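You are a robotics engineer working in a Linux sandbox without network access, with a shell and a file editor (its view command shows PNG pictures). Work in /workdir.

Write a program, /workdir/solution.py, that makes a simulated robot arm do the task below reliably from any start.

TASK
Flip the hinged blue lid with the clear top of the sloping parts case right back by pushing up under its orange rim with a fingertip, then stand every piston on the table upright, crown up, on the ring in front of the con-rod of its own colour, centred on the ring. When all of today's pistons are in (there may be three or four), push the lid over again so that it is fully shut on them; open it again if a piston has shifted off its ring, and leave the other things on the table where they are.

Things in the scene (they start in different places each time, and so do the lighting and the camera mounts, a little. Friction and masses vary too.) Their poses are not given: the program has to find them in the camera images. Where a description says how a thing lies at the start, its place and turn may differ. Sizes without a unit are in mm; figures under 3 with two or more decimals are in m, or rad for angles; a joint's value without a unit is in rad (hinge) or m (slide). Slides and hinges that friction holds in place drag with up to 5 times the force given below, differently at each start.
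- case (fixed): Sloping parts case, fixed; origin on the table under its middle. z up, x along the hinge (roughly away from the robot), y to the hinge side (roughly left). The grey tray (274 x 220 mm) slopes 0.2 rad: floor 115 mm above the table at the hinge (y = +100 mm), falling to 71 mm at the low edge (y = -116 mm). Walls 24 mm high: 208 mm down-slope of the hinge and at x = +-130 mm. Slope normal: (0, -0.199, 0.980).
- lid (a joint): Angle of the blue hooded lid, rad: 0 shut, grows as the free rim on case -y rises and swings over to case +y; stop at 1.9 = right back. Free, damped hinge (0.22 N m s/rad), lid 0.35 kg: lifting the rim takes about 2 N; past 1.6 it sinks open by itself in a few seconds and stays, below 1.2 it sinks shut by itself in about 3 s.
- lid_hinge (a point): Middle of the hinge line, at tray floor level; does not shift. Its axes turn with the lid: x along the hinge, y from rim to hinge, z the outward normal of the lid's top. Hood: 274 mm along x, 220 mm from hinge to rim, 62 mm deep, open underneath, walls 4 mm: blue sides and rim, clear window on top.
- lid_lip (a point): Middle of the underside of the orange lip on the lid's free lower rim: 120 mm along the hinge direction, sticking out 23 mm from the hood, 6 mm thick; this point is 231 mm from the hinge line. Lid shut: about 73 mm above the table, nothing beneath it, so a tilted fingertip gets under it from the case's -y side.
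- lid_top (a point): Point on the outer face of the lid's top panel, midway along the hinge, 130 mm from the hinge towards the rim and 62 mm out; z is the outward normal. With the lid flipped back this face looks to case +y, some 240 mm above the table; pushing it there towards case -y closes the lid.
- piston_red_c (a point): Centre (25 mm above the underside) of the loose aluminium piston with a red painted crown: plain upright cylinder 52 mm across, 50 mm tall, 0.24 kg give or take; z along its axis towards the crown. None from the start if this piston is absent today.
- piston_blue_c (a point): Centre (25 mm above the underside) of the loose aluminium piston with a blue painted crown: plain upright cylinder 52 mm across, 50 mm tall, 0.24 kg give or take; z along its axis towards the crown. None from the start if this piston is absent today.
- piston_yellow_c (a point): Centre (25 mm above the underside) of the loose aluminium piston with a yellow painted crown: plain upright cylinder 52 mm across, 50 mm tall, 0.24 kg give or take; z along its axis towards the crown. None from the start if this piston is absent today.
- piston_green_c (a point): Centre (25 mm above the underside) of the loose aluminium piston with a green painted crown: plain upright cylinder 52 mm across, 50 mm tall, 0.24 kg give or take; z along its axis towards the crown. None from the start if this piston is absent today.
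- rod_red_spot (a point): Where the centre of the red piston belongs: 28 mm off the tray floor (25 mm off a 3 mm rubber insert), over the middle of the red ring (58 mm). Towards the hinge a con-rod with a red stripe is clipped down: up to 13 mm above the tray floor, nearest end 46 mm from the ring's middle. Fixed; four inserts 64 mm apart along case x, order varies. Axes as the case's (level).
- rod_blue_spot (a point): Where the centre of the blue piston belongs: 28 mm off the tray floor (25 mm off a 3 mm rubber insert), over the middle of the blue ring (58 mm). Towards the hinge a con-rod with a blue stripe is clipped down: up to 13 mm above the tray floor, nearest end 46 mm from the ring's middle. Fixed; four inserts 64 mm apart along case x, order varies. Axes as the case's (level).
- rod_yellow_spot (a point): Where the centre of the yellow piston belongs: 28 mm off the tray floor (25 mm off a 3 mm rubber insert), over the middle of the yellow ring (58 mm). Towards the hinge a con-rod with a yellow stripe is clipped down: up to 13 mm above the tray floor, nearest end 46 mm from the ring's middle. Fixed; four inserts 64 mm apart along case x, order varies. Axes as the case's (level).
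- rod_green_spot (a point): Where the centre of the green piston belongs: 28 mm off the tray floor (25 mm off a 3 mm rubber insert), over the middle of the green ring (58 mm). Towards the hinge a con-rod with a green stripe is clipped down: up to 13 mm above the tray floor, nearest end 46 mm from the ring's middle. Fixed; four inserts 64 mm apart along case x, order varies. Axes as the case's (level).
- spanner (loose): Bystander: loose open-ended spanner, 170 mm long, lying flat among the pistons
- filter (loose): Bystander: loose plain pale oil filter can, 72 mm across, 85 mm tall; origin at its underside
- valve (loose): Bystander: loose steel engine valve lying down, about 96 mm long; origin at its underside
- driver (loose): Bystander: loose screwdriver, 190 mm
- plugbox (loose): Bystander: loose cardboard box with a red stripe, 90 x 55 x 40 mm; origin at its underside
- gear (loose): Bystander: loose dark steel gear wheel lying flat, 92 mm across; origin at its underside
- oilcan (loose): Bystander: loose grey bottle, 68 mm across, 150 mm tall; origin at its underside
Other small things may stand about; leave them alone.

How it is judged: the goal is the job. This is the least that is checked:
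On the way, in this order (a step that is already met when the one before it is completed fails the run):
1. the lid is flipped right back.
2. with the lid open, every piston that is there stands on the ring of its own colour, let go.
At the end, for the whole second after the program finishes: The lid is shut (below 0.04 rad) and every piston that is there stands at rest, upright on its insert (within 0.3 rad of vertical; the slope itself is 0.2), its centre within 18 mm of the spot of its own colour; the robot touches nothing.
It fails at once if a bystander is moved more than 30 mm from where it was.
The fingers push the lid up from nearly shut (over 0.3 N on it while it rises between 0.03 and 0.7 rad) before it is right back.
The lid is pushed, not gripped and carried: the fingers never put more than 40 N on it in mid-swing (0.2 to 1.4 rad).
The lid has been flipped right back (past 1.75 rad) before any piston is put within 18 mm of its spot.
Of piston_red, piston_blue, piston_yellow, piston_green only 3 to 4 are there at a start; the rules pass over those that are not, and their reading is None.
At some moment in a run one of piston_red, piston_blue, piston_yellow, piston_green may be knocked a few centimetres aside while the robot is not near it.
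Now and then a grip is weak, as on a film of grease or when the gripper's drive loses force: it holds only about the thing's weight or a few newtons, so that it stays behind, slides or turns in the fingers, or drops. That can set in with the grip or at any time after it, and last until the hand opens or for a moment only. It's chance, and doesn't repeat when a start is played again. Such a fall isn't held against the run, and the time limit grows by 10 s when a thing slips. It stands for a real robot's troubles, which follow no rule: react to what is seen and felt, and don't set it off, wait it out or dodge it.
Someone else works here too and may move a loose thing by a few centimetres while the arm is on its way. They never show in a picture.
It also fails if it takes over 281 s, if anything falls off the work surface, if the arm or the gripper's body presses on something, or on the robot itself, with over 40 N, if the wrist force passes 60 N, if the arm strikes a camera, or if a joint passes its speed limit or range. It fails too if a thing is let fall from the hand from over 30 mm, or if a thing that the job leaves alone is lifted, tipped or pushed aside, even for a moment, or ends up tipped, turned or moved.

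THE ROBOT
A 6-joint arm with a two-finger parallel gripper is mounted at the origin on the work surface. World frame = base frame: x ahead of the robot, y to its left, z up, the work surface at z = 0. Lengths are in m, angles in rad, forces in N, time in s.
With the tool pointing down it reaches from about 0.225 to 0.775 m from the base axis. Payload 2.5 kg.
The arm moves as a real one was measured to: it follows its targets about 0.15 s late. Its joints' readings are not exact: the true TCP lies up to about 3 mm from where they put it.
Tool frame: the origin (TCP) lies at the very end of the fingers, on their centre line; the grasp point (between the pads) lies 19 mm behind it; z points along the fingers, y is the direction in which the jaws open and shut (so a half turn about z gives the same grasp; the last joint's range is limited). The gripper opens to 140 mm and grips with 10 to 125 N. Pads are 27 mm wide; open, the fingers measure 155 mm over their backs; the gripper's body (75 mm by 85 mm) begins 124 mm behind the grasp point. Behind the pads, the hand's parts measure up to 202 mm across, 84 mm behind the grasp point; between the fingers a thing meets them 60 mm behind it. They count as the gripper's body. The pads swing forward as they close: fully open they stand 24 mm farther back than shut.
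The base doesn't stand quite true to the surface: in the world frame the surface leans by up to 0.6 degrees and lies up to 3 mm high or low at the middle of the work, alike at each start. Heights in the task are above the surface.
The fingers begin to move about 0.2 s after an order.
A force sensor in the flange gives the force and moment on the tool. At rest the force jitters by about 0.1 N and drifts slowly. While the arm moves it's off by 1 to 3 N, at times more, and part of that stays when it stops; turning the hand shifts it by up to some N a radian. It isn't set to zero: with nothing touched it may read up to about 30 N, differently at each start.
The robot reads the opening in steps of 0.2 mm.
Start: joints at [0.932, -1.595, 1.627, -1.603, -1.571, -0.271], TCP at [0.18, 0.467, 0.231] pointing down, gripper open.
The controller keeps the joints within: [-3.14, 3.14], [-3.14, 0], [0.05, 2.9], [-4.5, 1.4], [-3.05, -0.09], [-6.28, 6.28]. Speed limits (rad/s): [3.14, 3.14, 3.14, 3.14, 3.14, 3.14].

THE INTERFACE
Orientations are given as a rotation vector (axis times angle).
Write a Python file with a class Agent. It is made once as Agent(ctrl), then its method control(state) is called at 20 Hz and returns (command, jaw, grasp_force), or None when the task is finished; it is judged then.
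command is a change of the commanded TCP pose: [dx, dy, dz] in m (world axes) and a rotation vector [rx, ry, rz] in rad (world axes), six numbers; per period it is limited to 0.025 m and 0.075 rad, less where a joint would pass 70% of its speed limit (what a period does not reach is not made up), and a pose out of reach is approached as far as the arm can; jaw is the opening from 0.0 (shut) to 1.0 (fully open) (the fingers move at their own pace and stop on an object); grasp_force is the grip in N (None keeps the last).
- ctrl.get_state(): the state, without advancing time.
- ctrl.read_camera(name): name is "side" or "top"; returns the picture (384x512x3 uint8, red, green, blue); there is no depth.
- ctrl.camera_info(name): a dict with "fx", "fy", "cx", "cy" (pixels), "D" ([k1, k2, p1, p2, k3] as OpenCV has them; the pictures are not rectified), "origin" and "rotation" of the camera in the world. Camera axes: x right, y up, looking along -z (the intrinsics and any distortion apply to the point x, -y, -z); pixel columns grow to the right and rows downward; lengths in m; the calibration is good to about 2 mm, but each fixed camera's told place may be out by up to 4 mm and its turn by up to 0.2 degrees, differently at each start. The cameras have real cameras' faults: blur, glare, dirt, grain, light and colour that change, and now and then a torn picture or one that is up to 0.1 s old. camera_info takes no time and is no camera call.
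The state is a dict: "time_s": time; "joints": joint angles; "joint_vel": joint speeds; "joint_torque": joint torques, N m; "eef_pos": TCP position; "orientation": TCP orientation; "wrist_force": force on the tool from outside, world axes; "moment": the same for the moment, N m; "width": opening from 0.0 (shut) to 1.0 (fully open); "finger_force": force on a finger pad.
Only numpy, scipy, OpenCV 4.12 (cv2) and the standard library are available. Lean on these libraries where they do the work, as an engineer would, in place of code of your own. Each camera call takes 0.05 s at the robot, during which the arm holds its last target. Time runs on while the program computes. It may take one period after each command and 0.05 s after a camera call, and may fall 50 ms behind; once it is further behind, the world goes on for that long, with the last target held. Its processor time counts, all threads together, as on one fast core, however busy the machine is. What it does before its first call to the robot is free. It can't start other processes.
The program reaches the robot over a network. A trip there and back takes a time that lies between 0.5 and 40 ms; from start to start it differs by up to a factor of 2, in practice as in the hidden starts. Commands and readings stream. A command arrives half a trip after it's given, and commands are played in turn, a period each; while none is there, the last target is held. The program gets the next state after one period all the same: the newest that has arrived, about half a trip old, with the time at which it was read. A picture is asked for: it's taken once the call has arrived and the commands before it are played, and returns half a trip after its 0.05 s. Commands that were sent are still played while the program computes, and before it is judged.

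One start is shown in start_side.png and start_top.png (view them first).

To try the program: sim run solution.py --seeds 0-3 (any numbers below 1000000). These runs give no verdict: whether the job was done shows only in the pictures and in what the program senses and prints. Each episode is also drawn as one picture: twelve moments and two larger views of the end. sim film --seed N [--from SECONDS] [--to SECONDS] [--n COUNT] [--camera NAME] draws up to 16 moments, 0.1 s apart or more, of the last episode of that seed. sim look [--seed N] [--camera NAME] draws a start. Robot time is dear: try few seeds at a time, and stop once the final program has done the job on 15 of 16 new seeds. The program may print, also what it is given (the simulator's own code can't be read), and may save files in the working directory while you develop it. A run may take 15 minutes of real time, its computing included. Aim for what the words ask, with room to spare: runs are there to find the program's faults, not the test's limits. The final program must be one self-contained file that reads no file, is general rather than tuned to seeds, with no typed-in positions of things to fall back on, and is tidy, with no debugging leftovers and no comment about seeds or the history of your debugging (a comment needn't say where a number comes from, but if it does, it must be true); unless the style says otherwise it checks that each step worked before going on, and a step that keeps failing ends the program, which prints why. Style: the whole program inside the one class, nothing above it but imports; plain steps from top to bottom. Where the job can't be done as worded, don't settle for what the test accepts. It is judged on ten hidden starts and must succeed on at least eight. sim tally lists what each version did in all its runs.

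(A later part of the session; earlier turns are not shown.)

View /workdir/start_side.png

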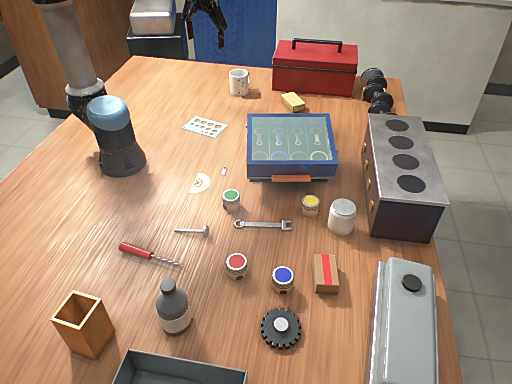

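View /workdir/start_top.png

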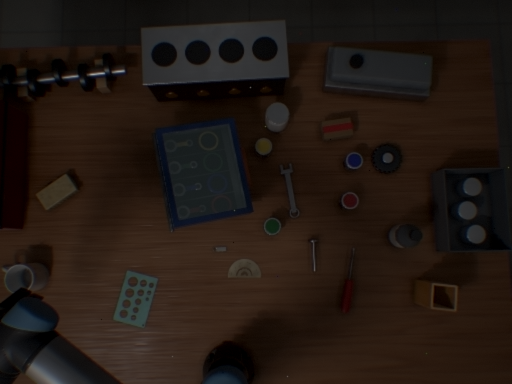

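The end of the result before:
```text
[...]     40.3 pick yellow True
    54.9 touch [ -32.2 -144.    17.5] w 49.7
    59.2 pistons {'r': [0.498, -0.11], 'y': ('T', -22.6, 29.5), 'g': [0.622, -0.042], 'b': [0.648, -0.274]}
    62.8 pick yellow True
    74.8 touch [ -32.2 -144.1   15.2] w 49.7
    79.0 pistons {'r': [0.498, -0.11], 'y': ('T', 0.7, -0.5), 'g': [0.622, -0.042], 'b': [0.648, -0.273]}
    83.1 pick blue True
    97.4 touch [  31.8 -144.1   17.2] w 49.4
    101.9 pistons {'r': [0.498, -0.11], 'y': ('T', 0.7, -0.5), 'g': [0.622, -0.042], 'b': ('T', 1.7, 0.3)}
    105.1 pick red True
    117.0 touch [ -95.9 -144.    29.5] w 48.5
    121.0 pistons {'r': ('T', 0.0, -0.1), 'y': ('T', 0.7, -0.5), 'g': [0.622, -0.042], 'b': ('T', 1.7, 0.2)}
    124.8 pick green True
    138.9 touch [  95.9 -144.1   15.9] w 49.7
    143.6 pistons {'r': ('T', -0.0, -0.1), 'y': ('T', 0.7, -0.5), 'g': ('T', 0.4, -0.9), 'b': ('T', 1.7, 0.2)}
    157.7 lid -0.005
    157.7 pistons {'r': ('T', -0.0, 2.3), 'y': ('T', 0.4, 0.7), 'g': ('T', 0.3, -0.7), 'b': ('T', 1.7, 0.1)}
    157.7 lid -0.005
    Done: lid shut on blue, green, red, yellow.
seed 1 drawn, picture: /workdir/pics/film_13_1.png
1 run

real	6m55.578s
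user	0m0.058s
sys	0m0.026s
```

View /workdir/pics/film_13_1.png

```bash
cd /workdir; cat > tr.py <<'E'
import pickle,sys,numpy as np,glob
np.set_printoptions(suppress=True,linewidth=200)
L=pickle.load(open(sys.argv[1],'rb')); T=np.array(L['trace']); a,b,st=map(float,sys.argv[2:5])
T=T[(T[:,0]>=a)&(T[:,0]<=b)][::int(st)]
for r in T: print('%.2f'%r[0],(r[1:4]*1000).round(1),((r[4:7]-r[1:4])*1000).round(1),(r[7:10]-T[0,7:10]).round(1),'w %.1f f %.1f'%tuple(r[10:12]),(r[12:15]-T[0,12:15]).round(2))
E
cat > lk.py <<'E'
import pickle,sys,numpy as np,cv2
L=pickle.load(open(sys.argv[1],'rb'))['looks']; print([(i,round(l[0],1)) for i,l in enumerate(L)])
f=float(sys.argv[2])
cv2.imwrite('pics/z.png',np.vstack([cv2.resize(np.hstack([L[int(i)][1]['top'][40:300,60:440],L[int(i)][1]['side'][20:280,140:440]]),None,fx=f,fy=f,interpolation=cv2.INTER_CUBIC) for i in sys.argv[3:]])[...,::-1])
E
f=$(ls runs/*|tail -1); python3 tr.py $f 5 7.5 2; echo; python3 tr.py $f 106 119 4; python3 lk.py $f 2 1 3 -1
```

View /workdir/pics/z.png

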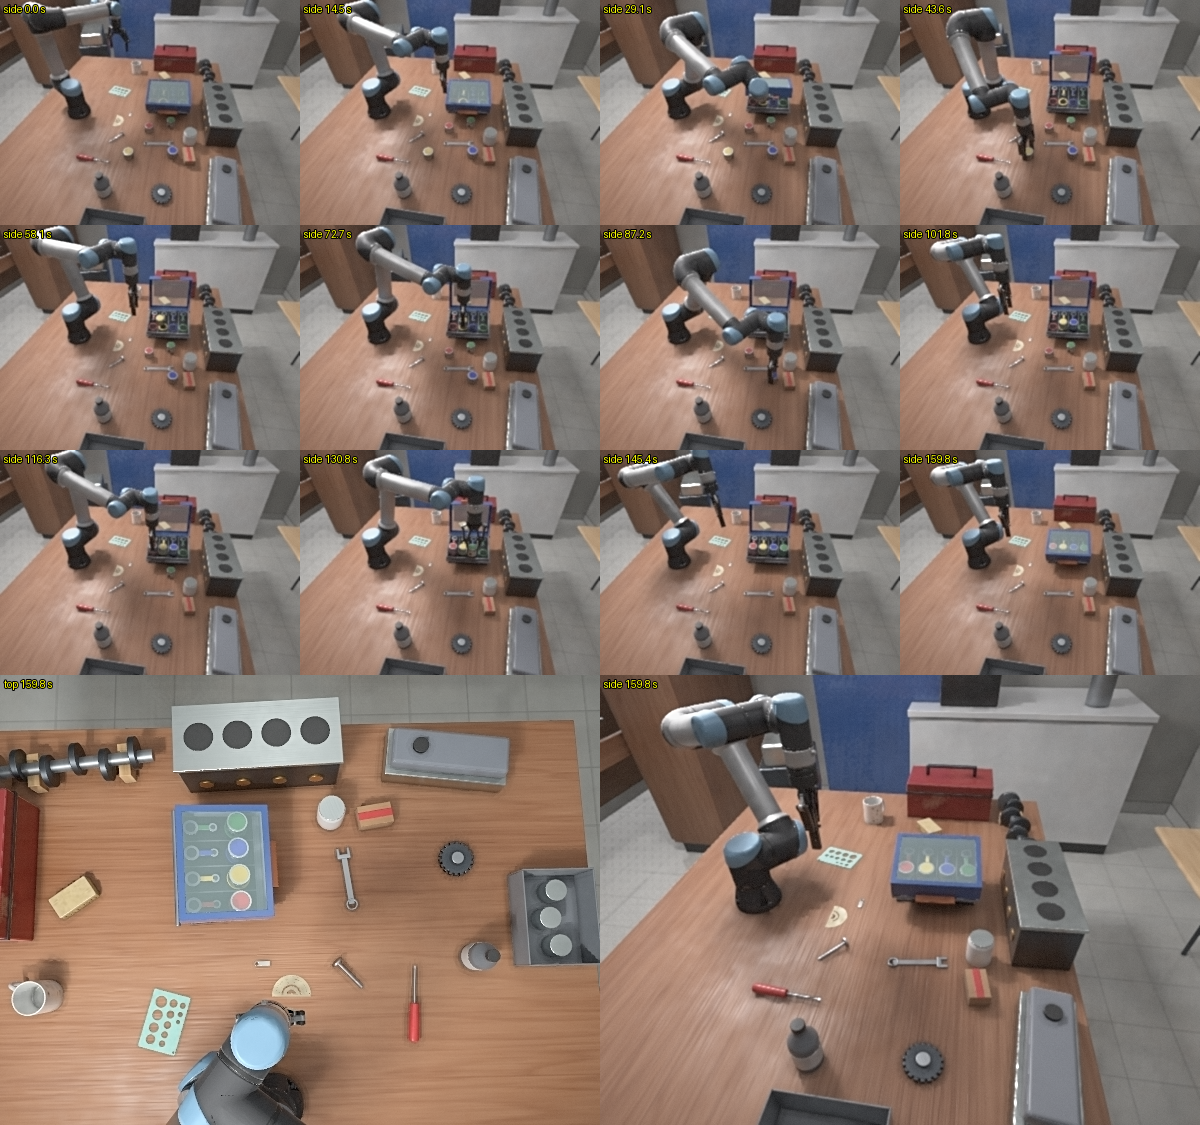

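```text
5.03 [502.6  60.7 162.8] [-0.   0.1 -0.4] [0. 0. 0.] w 0.0 f 0.0 [0. 0. 0.]
5.13 [502.6  60.8 162.6] [-0.   0.2 -0.9] [0.4 0.2 0.3] w 0.0 f 0.0 [ 0.   -0.02 -0.01]
5.23 [502.6  60.9 162. ] [-0.   0.2 -1.1] [0.1 0.7 0.4] w 0.0 f 0.0 [ 0.   -0.01  0.01]
5.33 [502.6  61.  161.2] [-0.   0.2 -1.1] [-0.1  0.6  0.1] w 0.0 f 0.0 [ 0.01 -0.01 -0.  ]
5.43 [502.6  61.2 160.5] [-0.   0.3 -1.2] [ 0.2 -0.1  0.3] w 0.0 f 0.0 [ 0.01 -0.01 -0.01]
5.53 [502.6  61.3 159.7] [-0.   0.2 -1.2] [0.3 0.1 0.6] w 0.0 f 0.0 [ 0.01 -0.01 -0.01]
5.63 [502.6  61.5 158.9] [-0.   0.2 -1.1] [0.  0.2 0.3] w 0.0 f 0.0 [ 0. -0. -0.]
5.73 [502.6  61.7 158.1] [-0.   0.2 -1.2] [-0.3  0.2  0.4] w 0.0 f 0.0 [ 0.   -0.01 -0.01]
5.83 [502.5  61.8 157.3] [-0.   0.2 -1.1] [-0.1 -0.3  0.2] w 0.0 f 0.0 [ 0.01 -0.01 -0.01]
5.93 [502.5  62.  156.5] [-0.   0.2 -1.1] [-0.3 -0.   0. ] w 0.0 f 0.0 [-0.   -0.01 -0.02]
6.03 [502.5  62.1 155.8] [-0.   0.2 -1.1] [-0.6 -0.4  0.4] w 0.0 f 0.0 [ 0.01 -0.   -0.01]
6.13 [502.5  62.3 155. ] [ 0.   0.2 -1.2] [-0.1  0.2 -0.1] w 0.0 f 0.0 [ 0.   -0.01 -0.  ]
6.23 [502.5  62.5 154.2] [-0.   0.2 -1.2] [-0.5  0.3 -0.2] w 0.0 f 0.0 [ 0.01  0.01 -0.01]
6.33 [502.5  62.6 153.4] [-0.   0.3 -1.2] [-1.   0.6 -0.4] w 0.0 f 0.0 [ 0.02 -0.   -0.  ]
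6.43 [502.5  62.8 152.6] [-0.   0.2 -1.2] [-0.3  0.7  0. ] w 0.0 f 0.0 [ 0.01  0.01 -0.01]
6.53 [502.5  62.9 151.8] [-0.   0.2 -1.1] [-0.2  0.2 -0.3] w 0.0 f 0.0 [ 0.   -0.01 -0.01]
6.63 [502.5  63.1 151. ] [-0.   0.2 -1.1] [ 0.3  0.3 -0.2] w 0.0 f 0.0 [-0.   -0.01 -0.01]
6.73 [502.5  63.3 150.3] [-0.   0.2 -1.1] [-0.1 -0.   0.1] w 0.0 f 0.0 [ 0.01  0.   -0.01]
6.83 [502.5  63.4 149.5] [ 0.   0.2 -1.1] [ 0.1  0.4 -0.3] w 0.0 f 0.0 [-0.   -0.01 -0.  ]
6.93 [502.5  63.6 148.7] [ 0.   0.2 -1.1] [ 0.2  0.5 -0.3] w 0.0 f 0.0 [ 0.01 -0.    0.  ]
7.03 [502.5  63.7 147.9] [-0.   0.2 -1.2] [ 0.9  0.2 -0.1] w 0.0 f 0.0 [ 0.01 -0.   -0.01]
7.13 [502.5  63.9 147.1] [-0.   0.2 -1.2] [ 0.  -0.1  1.4] w 0.0 f 0.8 [0.03 0.05 0.  ]
7.23 [502.5  63.9 146.9] [-0.  -0.   0.1] [-6.3 -2.7 16.6] w 0.0 f 8.4 [0.37 2.37 0.49]
7.33 [502.5  63.8 147.1] [ 0.  -0.3  1.6] [-2.  -0.7  3.3] w 0.0 f 1.7 [0.04 0.73 0.14]
7.43 [502.5  63.7 148.2] [ 0.1 -1.   4.7] [ 0.1  0.  -0.2] w 0.0 f 0.0 [ 0.    0.   -0.01]

106.00 [ 497.7 -110.    82.6] [ -0.    0.  -14.6] [0. 0. 0.] w 74.1 f 0.0 [0. 0. 0.]
106.20 [ 497.6 -110.    68.2] [ 0.1 -0.  -1.7] [-0.9 -0.1  0.1] w 74.1 f 0.0 [-0.01  0.01 -0.  ]
106.40 [ 497.7 -110.    66.6] [ 0.  -0.  -0.1] [-0.5  0.3  0.3] w 74.1 f 0.0 [-0.01 -0.01 -0.  ]
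106.60 [ 497.7 -110.    66.3] [ 0.   0.  -1.3] [-0.9  0.2  0.6] w 74.1 f 0.0 [-0.01  0.01  0.01]
106.80 [ 497.7 -110.    63.7] [-0.  0. -4.] [-1.6  0.4  0.7] w 74.1 f 0.0 [-0.02  0.01  0.01]
107.00 [ 497.7 -110.    57.4] [-0.   0.  -5.6] [-0.3  0.7  0.8] w 74.1 f 0.0 [-0.01  0.01 -0.  ]
107.20 [ 497.7 -110.    49.7] [-0.   0.  -5.8] [-0.8  0.9  1.6] w 74.1 f 0.0 [-0.01  0.    0.  ]
107.40 [ 497.7 -110.    41.8] [-0.   0.  -5.8] [-0.7  0.7 -0. ] w 74.1 f 0.0 [-0.   -0.01 -0.  ]
107.60 [ 497.7 -110.    33.9] [ 0.   0.  -5.8] [-0.4  0.3  0.7] w 74.1 f 0.0 [-0.01 -0.01 -0.02]
107.80 [ 497.7 -110.    26.1] [-0.   0.  -5.8] [-0.6  0.1  0.9] w 74.1 f 0.0 [-0.   -0.01 -0.01]
108.00 [ 497.7 -110.    18.4] [ 0.  -0.  -4.5] [-0.5  0.1  1.4] w 74.1 f 0.0 [ 0.01 -0.01 -0.01]
108.20 [ 497.7 -110.    13.2] [ 0.  -0.  -1.7] [-0.8  0.3  0.5] w 74.1 f 0.0 [ 0.01 -0.   -0.01]
108.40 [ 497.7 -110.    11.6] [ 0.  -0.  -0.1] [-0.7  0.8  0.9] w 74.1 f 0.0 [-0.   -0.01  0.01]
108.60 [ 497.7 -110.    11.5] [ 0.  0. -0.] [-0.9  1.   1.3] w 74.1 f 0.0 [0.01 0.01 0.01]
108.80 [ 497.7 -110.    11.5] [ 0.  0. -0.] [-1.   1.   0.7] w 74.1 f 0.0 [ 0.   -0.01  0.01]
109.00 [ 498.1 -110.2   11.9] [-0.4  0.2 -0.4] [-0.4  0.8  6.3] w 49.7 f 60.1 [0.08 0.04 0.  ]
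109.20 [ 497.9 -110.1   11.8] [-0.2  0.1  0.7] [-0.3  0.5  0.6] w 51.3 f 18.3 [-0.07 -0.08 -0.  ]
109.40 [ 497.6 -109.9   15.5] [ 0.1 -0.1 10. ] [-0.9  0.1 -0.6] w 51.8 f 6.2 [-0.05 -0.08  0.01]
109.60 [ 497.5 -109.9   32.6] [ 0.2 -0.1 20.2] [-0.2  1.2 -2.7] w 48.5 f 66.4 [-0.01 -0.01 -0.  ]
109.80 [ 497.7 -110.    60.6] [-0.   0.  22.1] [-0.7  0.8 -2.3] w 48.5 f 66.4 [-0.02  0.    0.  ]
110.00 [ 497.7 -110.    90.4] [-0.   0.  22.3] [-0.7 -0.7 -1.3] w 48.5 f 66.4 [-0.01  0.   -0.  ]
110.20 [ 497.8 -110.   120.4] [-0.1  0.  22.2] [-0.8 -0.1 -1.4] w 48.5 f 66.4 [-0.01  0.02 -0.01]
110.40 [ 497.8 -110.   150.2] [-0.1  0.  19.6] [-0.6 -0.8 -1.8] w 48.5 f 66.4 [-0.02  0.01 -0.  ]
110.60 [ 497.8 -110.   173.4] [-0.1  0.   9.5] [ 0.   1.  -1.5] w 48.5 f 66.4 [-0.01  0.    0.01]
110.80 [ 497.7 -110.   182.7] [-0.   0.   1.2] [-0.3  0.4 -1. ] w 48.5 f 66.4 [-0.  0. -0.]
111.00 [ 497.6 -110.   183.7] [ 0.1 -0.   0.2] [-0.   1.  -1.1] w 48.5 f 66.4 [-0.01 -0.01 -0.  ]
111.20 [ 497.5 -109.3  183.7] [0.2 3.9 0.2] [-0.1  0.2 -0.8] w 48.5 f 66.4 [-0.06 -0.01 -0.01]
111.40 [ 497.6 -101.1  183.7] [ 0.1 12.4  0.2] [-1.4 -0.3 -1.7] w 48.5 f 66.5 [-0.11  0.01 -0.02]
111.60 [497.7 -81.7 183.7] [ 0.1 17.4  0.2] [-0.7 -0.5 -1.4] w 48.5 f 66.6 [-0.09 -0.03 -0.02]
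111.80 [497.7 -57.8 183.7] [ 0.  17.8  0.2] [-1.8 -0.8 -1.7] w 48.5 f 66.6 [-0.15 -0.04 -0.03]
112.00 [497.8 -33.5 183.7] [ 0.  17.9  0.2] [-2.4 -0.1 -1.9] w 48.5 f 66.6 [-0.22 -0.04 -0.05]
112.20 [497.8  -9.1 183.7] [ 0.  17.9  0.2] [-1.4 -0.2 -1.6] w 48.5 f 66.6 [-0.29 -0.05 -0.06]
112.40 [497.8  15.2 183.7] [ 0.  17.9  0.2] [-3.3 -0.7 -2. ] w 48.5 f 66.6 [-0.38 -0.02 -0.06]
112.60 [497.8  37.9 183.7] [ 0.1 12.   0.2] [-3.4 -1.  -1.9] w 48.5 f 66.6 [-0.36  0.01 -0.07]
112.80 [497.7  51.2 183.7] [0.1 3.3 0.2] [-4.8 -0.1 -2.7] w 48.5 f 66.6 [-0.4   0.04 -0.07]
113.00 [497.7  54.2 183.7] [0.1 0.2 0.2] [-4.7  0.2 -2.3] w 48.5 f 66.6 [-0.45  0.04 -0.04]
113.20 [497.7  54.5 183.7] [ 0.1  0.1 -0.2] [-4.9  0.4 -2.8] w 48.5 f 66.6 [-0.46  0.05 -0.05]
113.40 [497.7  54.8 182.2] [ 0.   0.8 -3.6] [-5.  -0.  -2.6] w 48.5 f 66.6 [-0.47  0.04 -0.05]
113.60 [497.7  56.1 175.7] [-0.   1.5 -7.4] [-4.9 -0.7 -2.3] w 48.5 f 66.6 [-0.47  0.03 -0.04]
113.80 [497.5  58.3 165.1] [ 0.   1.7 -8.1] [-4.8 -0.2 -2.7] w 48.5 f 66.6 [-0.47  0.04 -0.06]
114.00 [497.4  60.5 153.8] [ 0.   1.7 -8.2] [-5.2  0.  -1.8] w 48.5 f 66.6 [-0.46  0.03 -0.05]
114.20 [497.3  62.8 142.5] [ 0.   1.5 -7.2] [-5.3 -0.3 -2. ] w 48.5 f 66.6 [-0.47  0.03 -0.06]
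114.40 [497.2  64.6 133.7] [ 0.1  0.7 -3.4] [-4.9  0.2 -2.4] w 48.5 f 66.6 [-0.46  0.03 -0.05]
114.60 [497.1  65.3 130.2] [ 0.2  0.1 -0.2] [-5.3  0.1 -2.2] w 48.5 f 66.6 [-0.46  0.02 -0.05]
114.80 [497.2  65.4 129.8] [0.1 0.  0.1] [-5.3 -0.3 -2.3] w 48.5 f 66.6 [-0.47  0.02 -0.04]
115.00 [497.2  65.4 129.6] [ 0.1  0.2 -0.8] [-5.4  0.1 -2.1] w 48.5 f 66.6 [-0.47  0.04 -0.05]
115.20 [497.1  65.7 128.2] [ 0.1  0.2 -1. ] [-5.3 -0.1 -1.7] w 48.5 f 66.6 [-0.48  0.02 -0.05]
115.40 [497.1  66.  126.7] [ 0.1  0.2 -1. ] [-4.5 -0.2 -1.9] w 48.5 f 66.6 [-0.47  0.01 -0.06]
115.60 [497.1  66.3 125.1] [ 0.1  0.2 -1. ] [-4.9 -0.5 -2.3] w 48.5 f 66.6 [-0.47  0.03 -0.06]
115.80 [497.1  66.7 123.5] [ 0.1  0.2 -1. ] [-4.9 -0.  -2.2] w 48.5 f 66.6 [-0.47  0.04 -0.05]
116.00 [497.1  67.  122. ] [ 0.1  0.2 -1. ] [-4.9 -0.4 -1.8] w 48.5 f 66.6 [-0.47  0.03 -0.07]
116.20 [497.1  67.3 120.4] [ 0.1  0.2 -1. ] [-4.8  0.1 -2. ] w 48.5 f 66.6 [-0.47  0.02 -0.04]
116.40 [497.   67.6 118.8] [ 0.1  0.2 -1. ] [-4.9 -0.  -1.9] w 48.5 f 66.6 [-0.47  0.03 -0.04]
116.60 [497.   67.9 117.3] [ 0.1  0.2 -1. ] [-5.1 -0.5 -2.4] w 48.5 f 66.6 [-0.47  0.04 -0.05]
116.80 [497.   68.3 115.7] [ 0.1  0.2 -1. ] [-4.8  0.2 -2. ] w 48.5 f 66.6 [-0.47  0.03 -0.04]
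117.00 [497.3  68.4 114.7] [-0.1  0.   0.1] [-9.8 -2.1 14.3] w 48.5 f 68.0 [0.01 1.92 0.35]
117.20 [497.2  68.4 114.9] [ 0.   0.1 -0.1] [-6.2 -0.3  2.8] w 48.5 f 67.0 [-0.36  0.57  0.09]
117.40 [497.2  68.4 114.8] [ 0. -0. -0.] [-4.6  0.8 -0.1] w 69.9 f 0.0 [-0.32  0.03 -0.04]
117.60 [497.2  68.4 114.8] [ 0.  -0.1  0.6] [-4.7  0.8 -0.1] w 69.9 f 0.0 [-0.32  0.04 -0.04]
117.80 [497.2  67.9 117.3] [ 0.1 -1.2  6.1] [-5.   0.4 -1.4] w 69.9 f 0.0 [-0.33  0.05 -0.05]
118.00 [497.3  65.8 127.8] [ 0.2 -2.5 12.2] [-5.4  1.3 -0.6] w 69.9 f 0.0 [-0.33  0.04 -0.06]
118.20 [497.6  62.3 144.9] [ 0.1 -2.7 13.4] [-4.3 -0.2 -0.3] w 69.9 f 0.0 [-0.33  0.03 -0.06]
118.40 [497.8  58.6 163. ] [ 0.  -2.4 11.8] [-4.   0.  -0.7] w 69.9 f 0.0 [-0.32  0.05 -0.04]
118.60 [498.   55.8 177.1] [-0.1 -1.1  5.7] [-4.6  0.1 -0.5] w 69.9 f 0.0 [-0.32  0.06 -0.04]
118.80 [497.9  54.7 183.4] [ 0.  -0.1  5.3] [-5.  -0.4 -1.1] w 69.9 f 0.0 [-0.34  0.06 -0.06]
119.00 [497.8  54.6 193.5] [ 0.1 -0.  11.2] [-4.7  0.2 -0.6] w 69.9 f 0.0 [-0.33  0.06 -0.05]
[(0, 0.0), (1, 36.9), (2, 40.3), (3, 59.2), (4, 62.8), (5, 79.0), (6, 83.1), (7, 101.9), (8, 105.1), (9, 121.0), (10, 124.8), (11, 143.6), (12, 157.7)]
```

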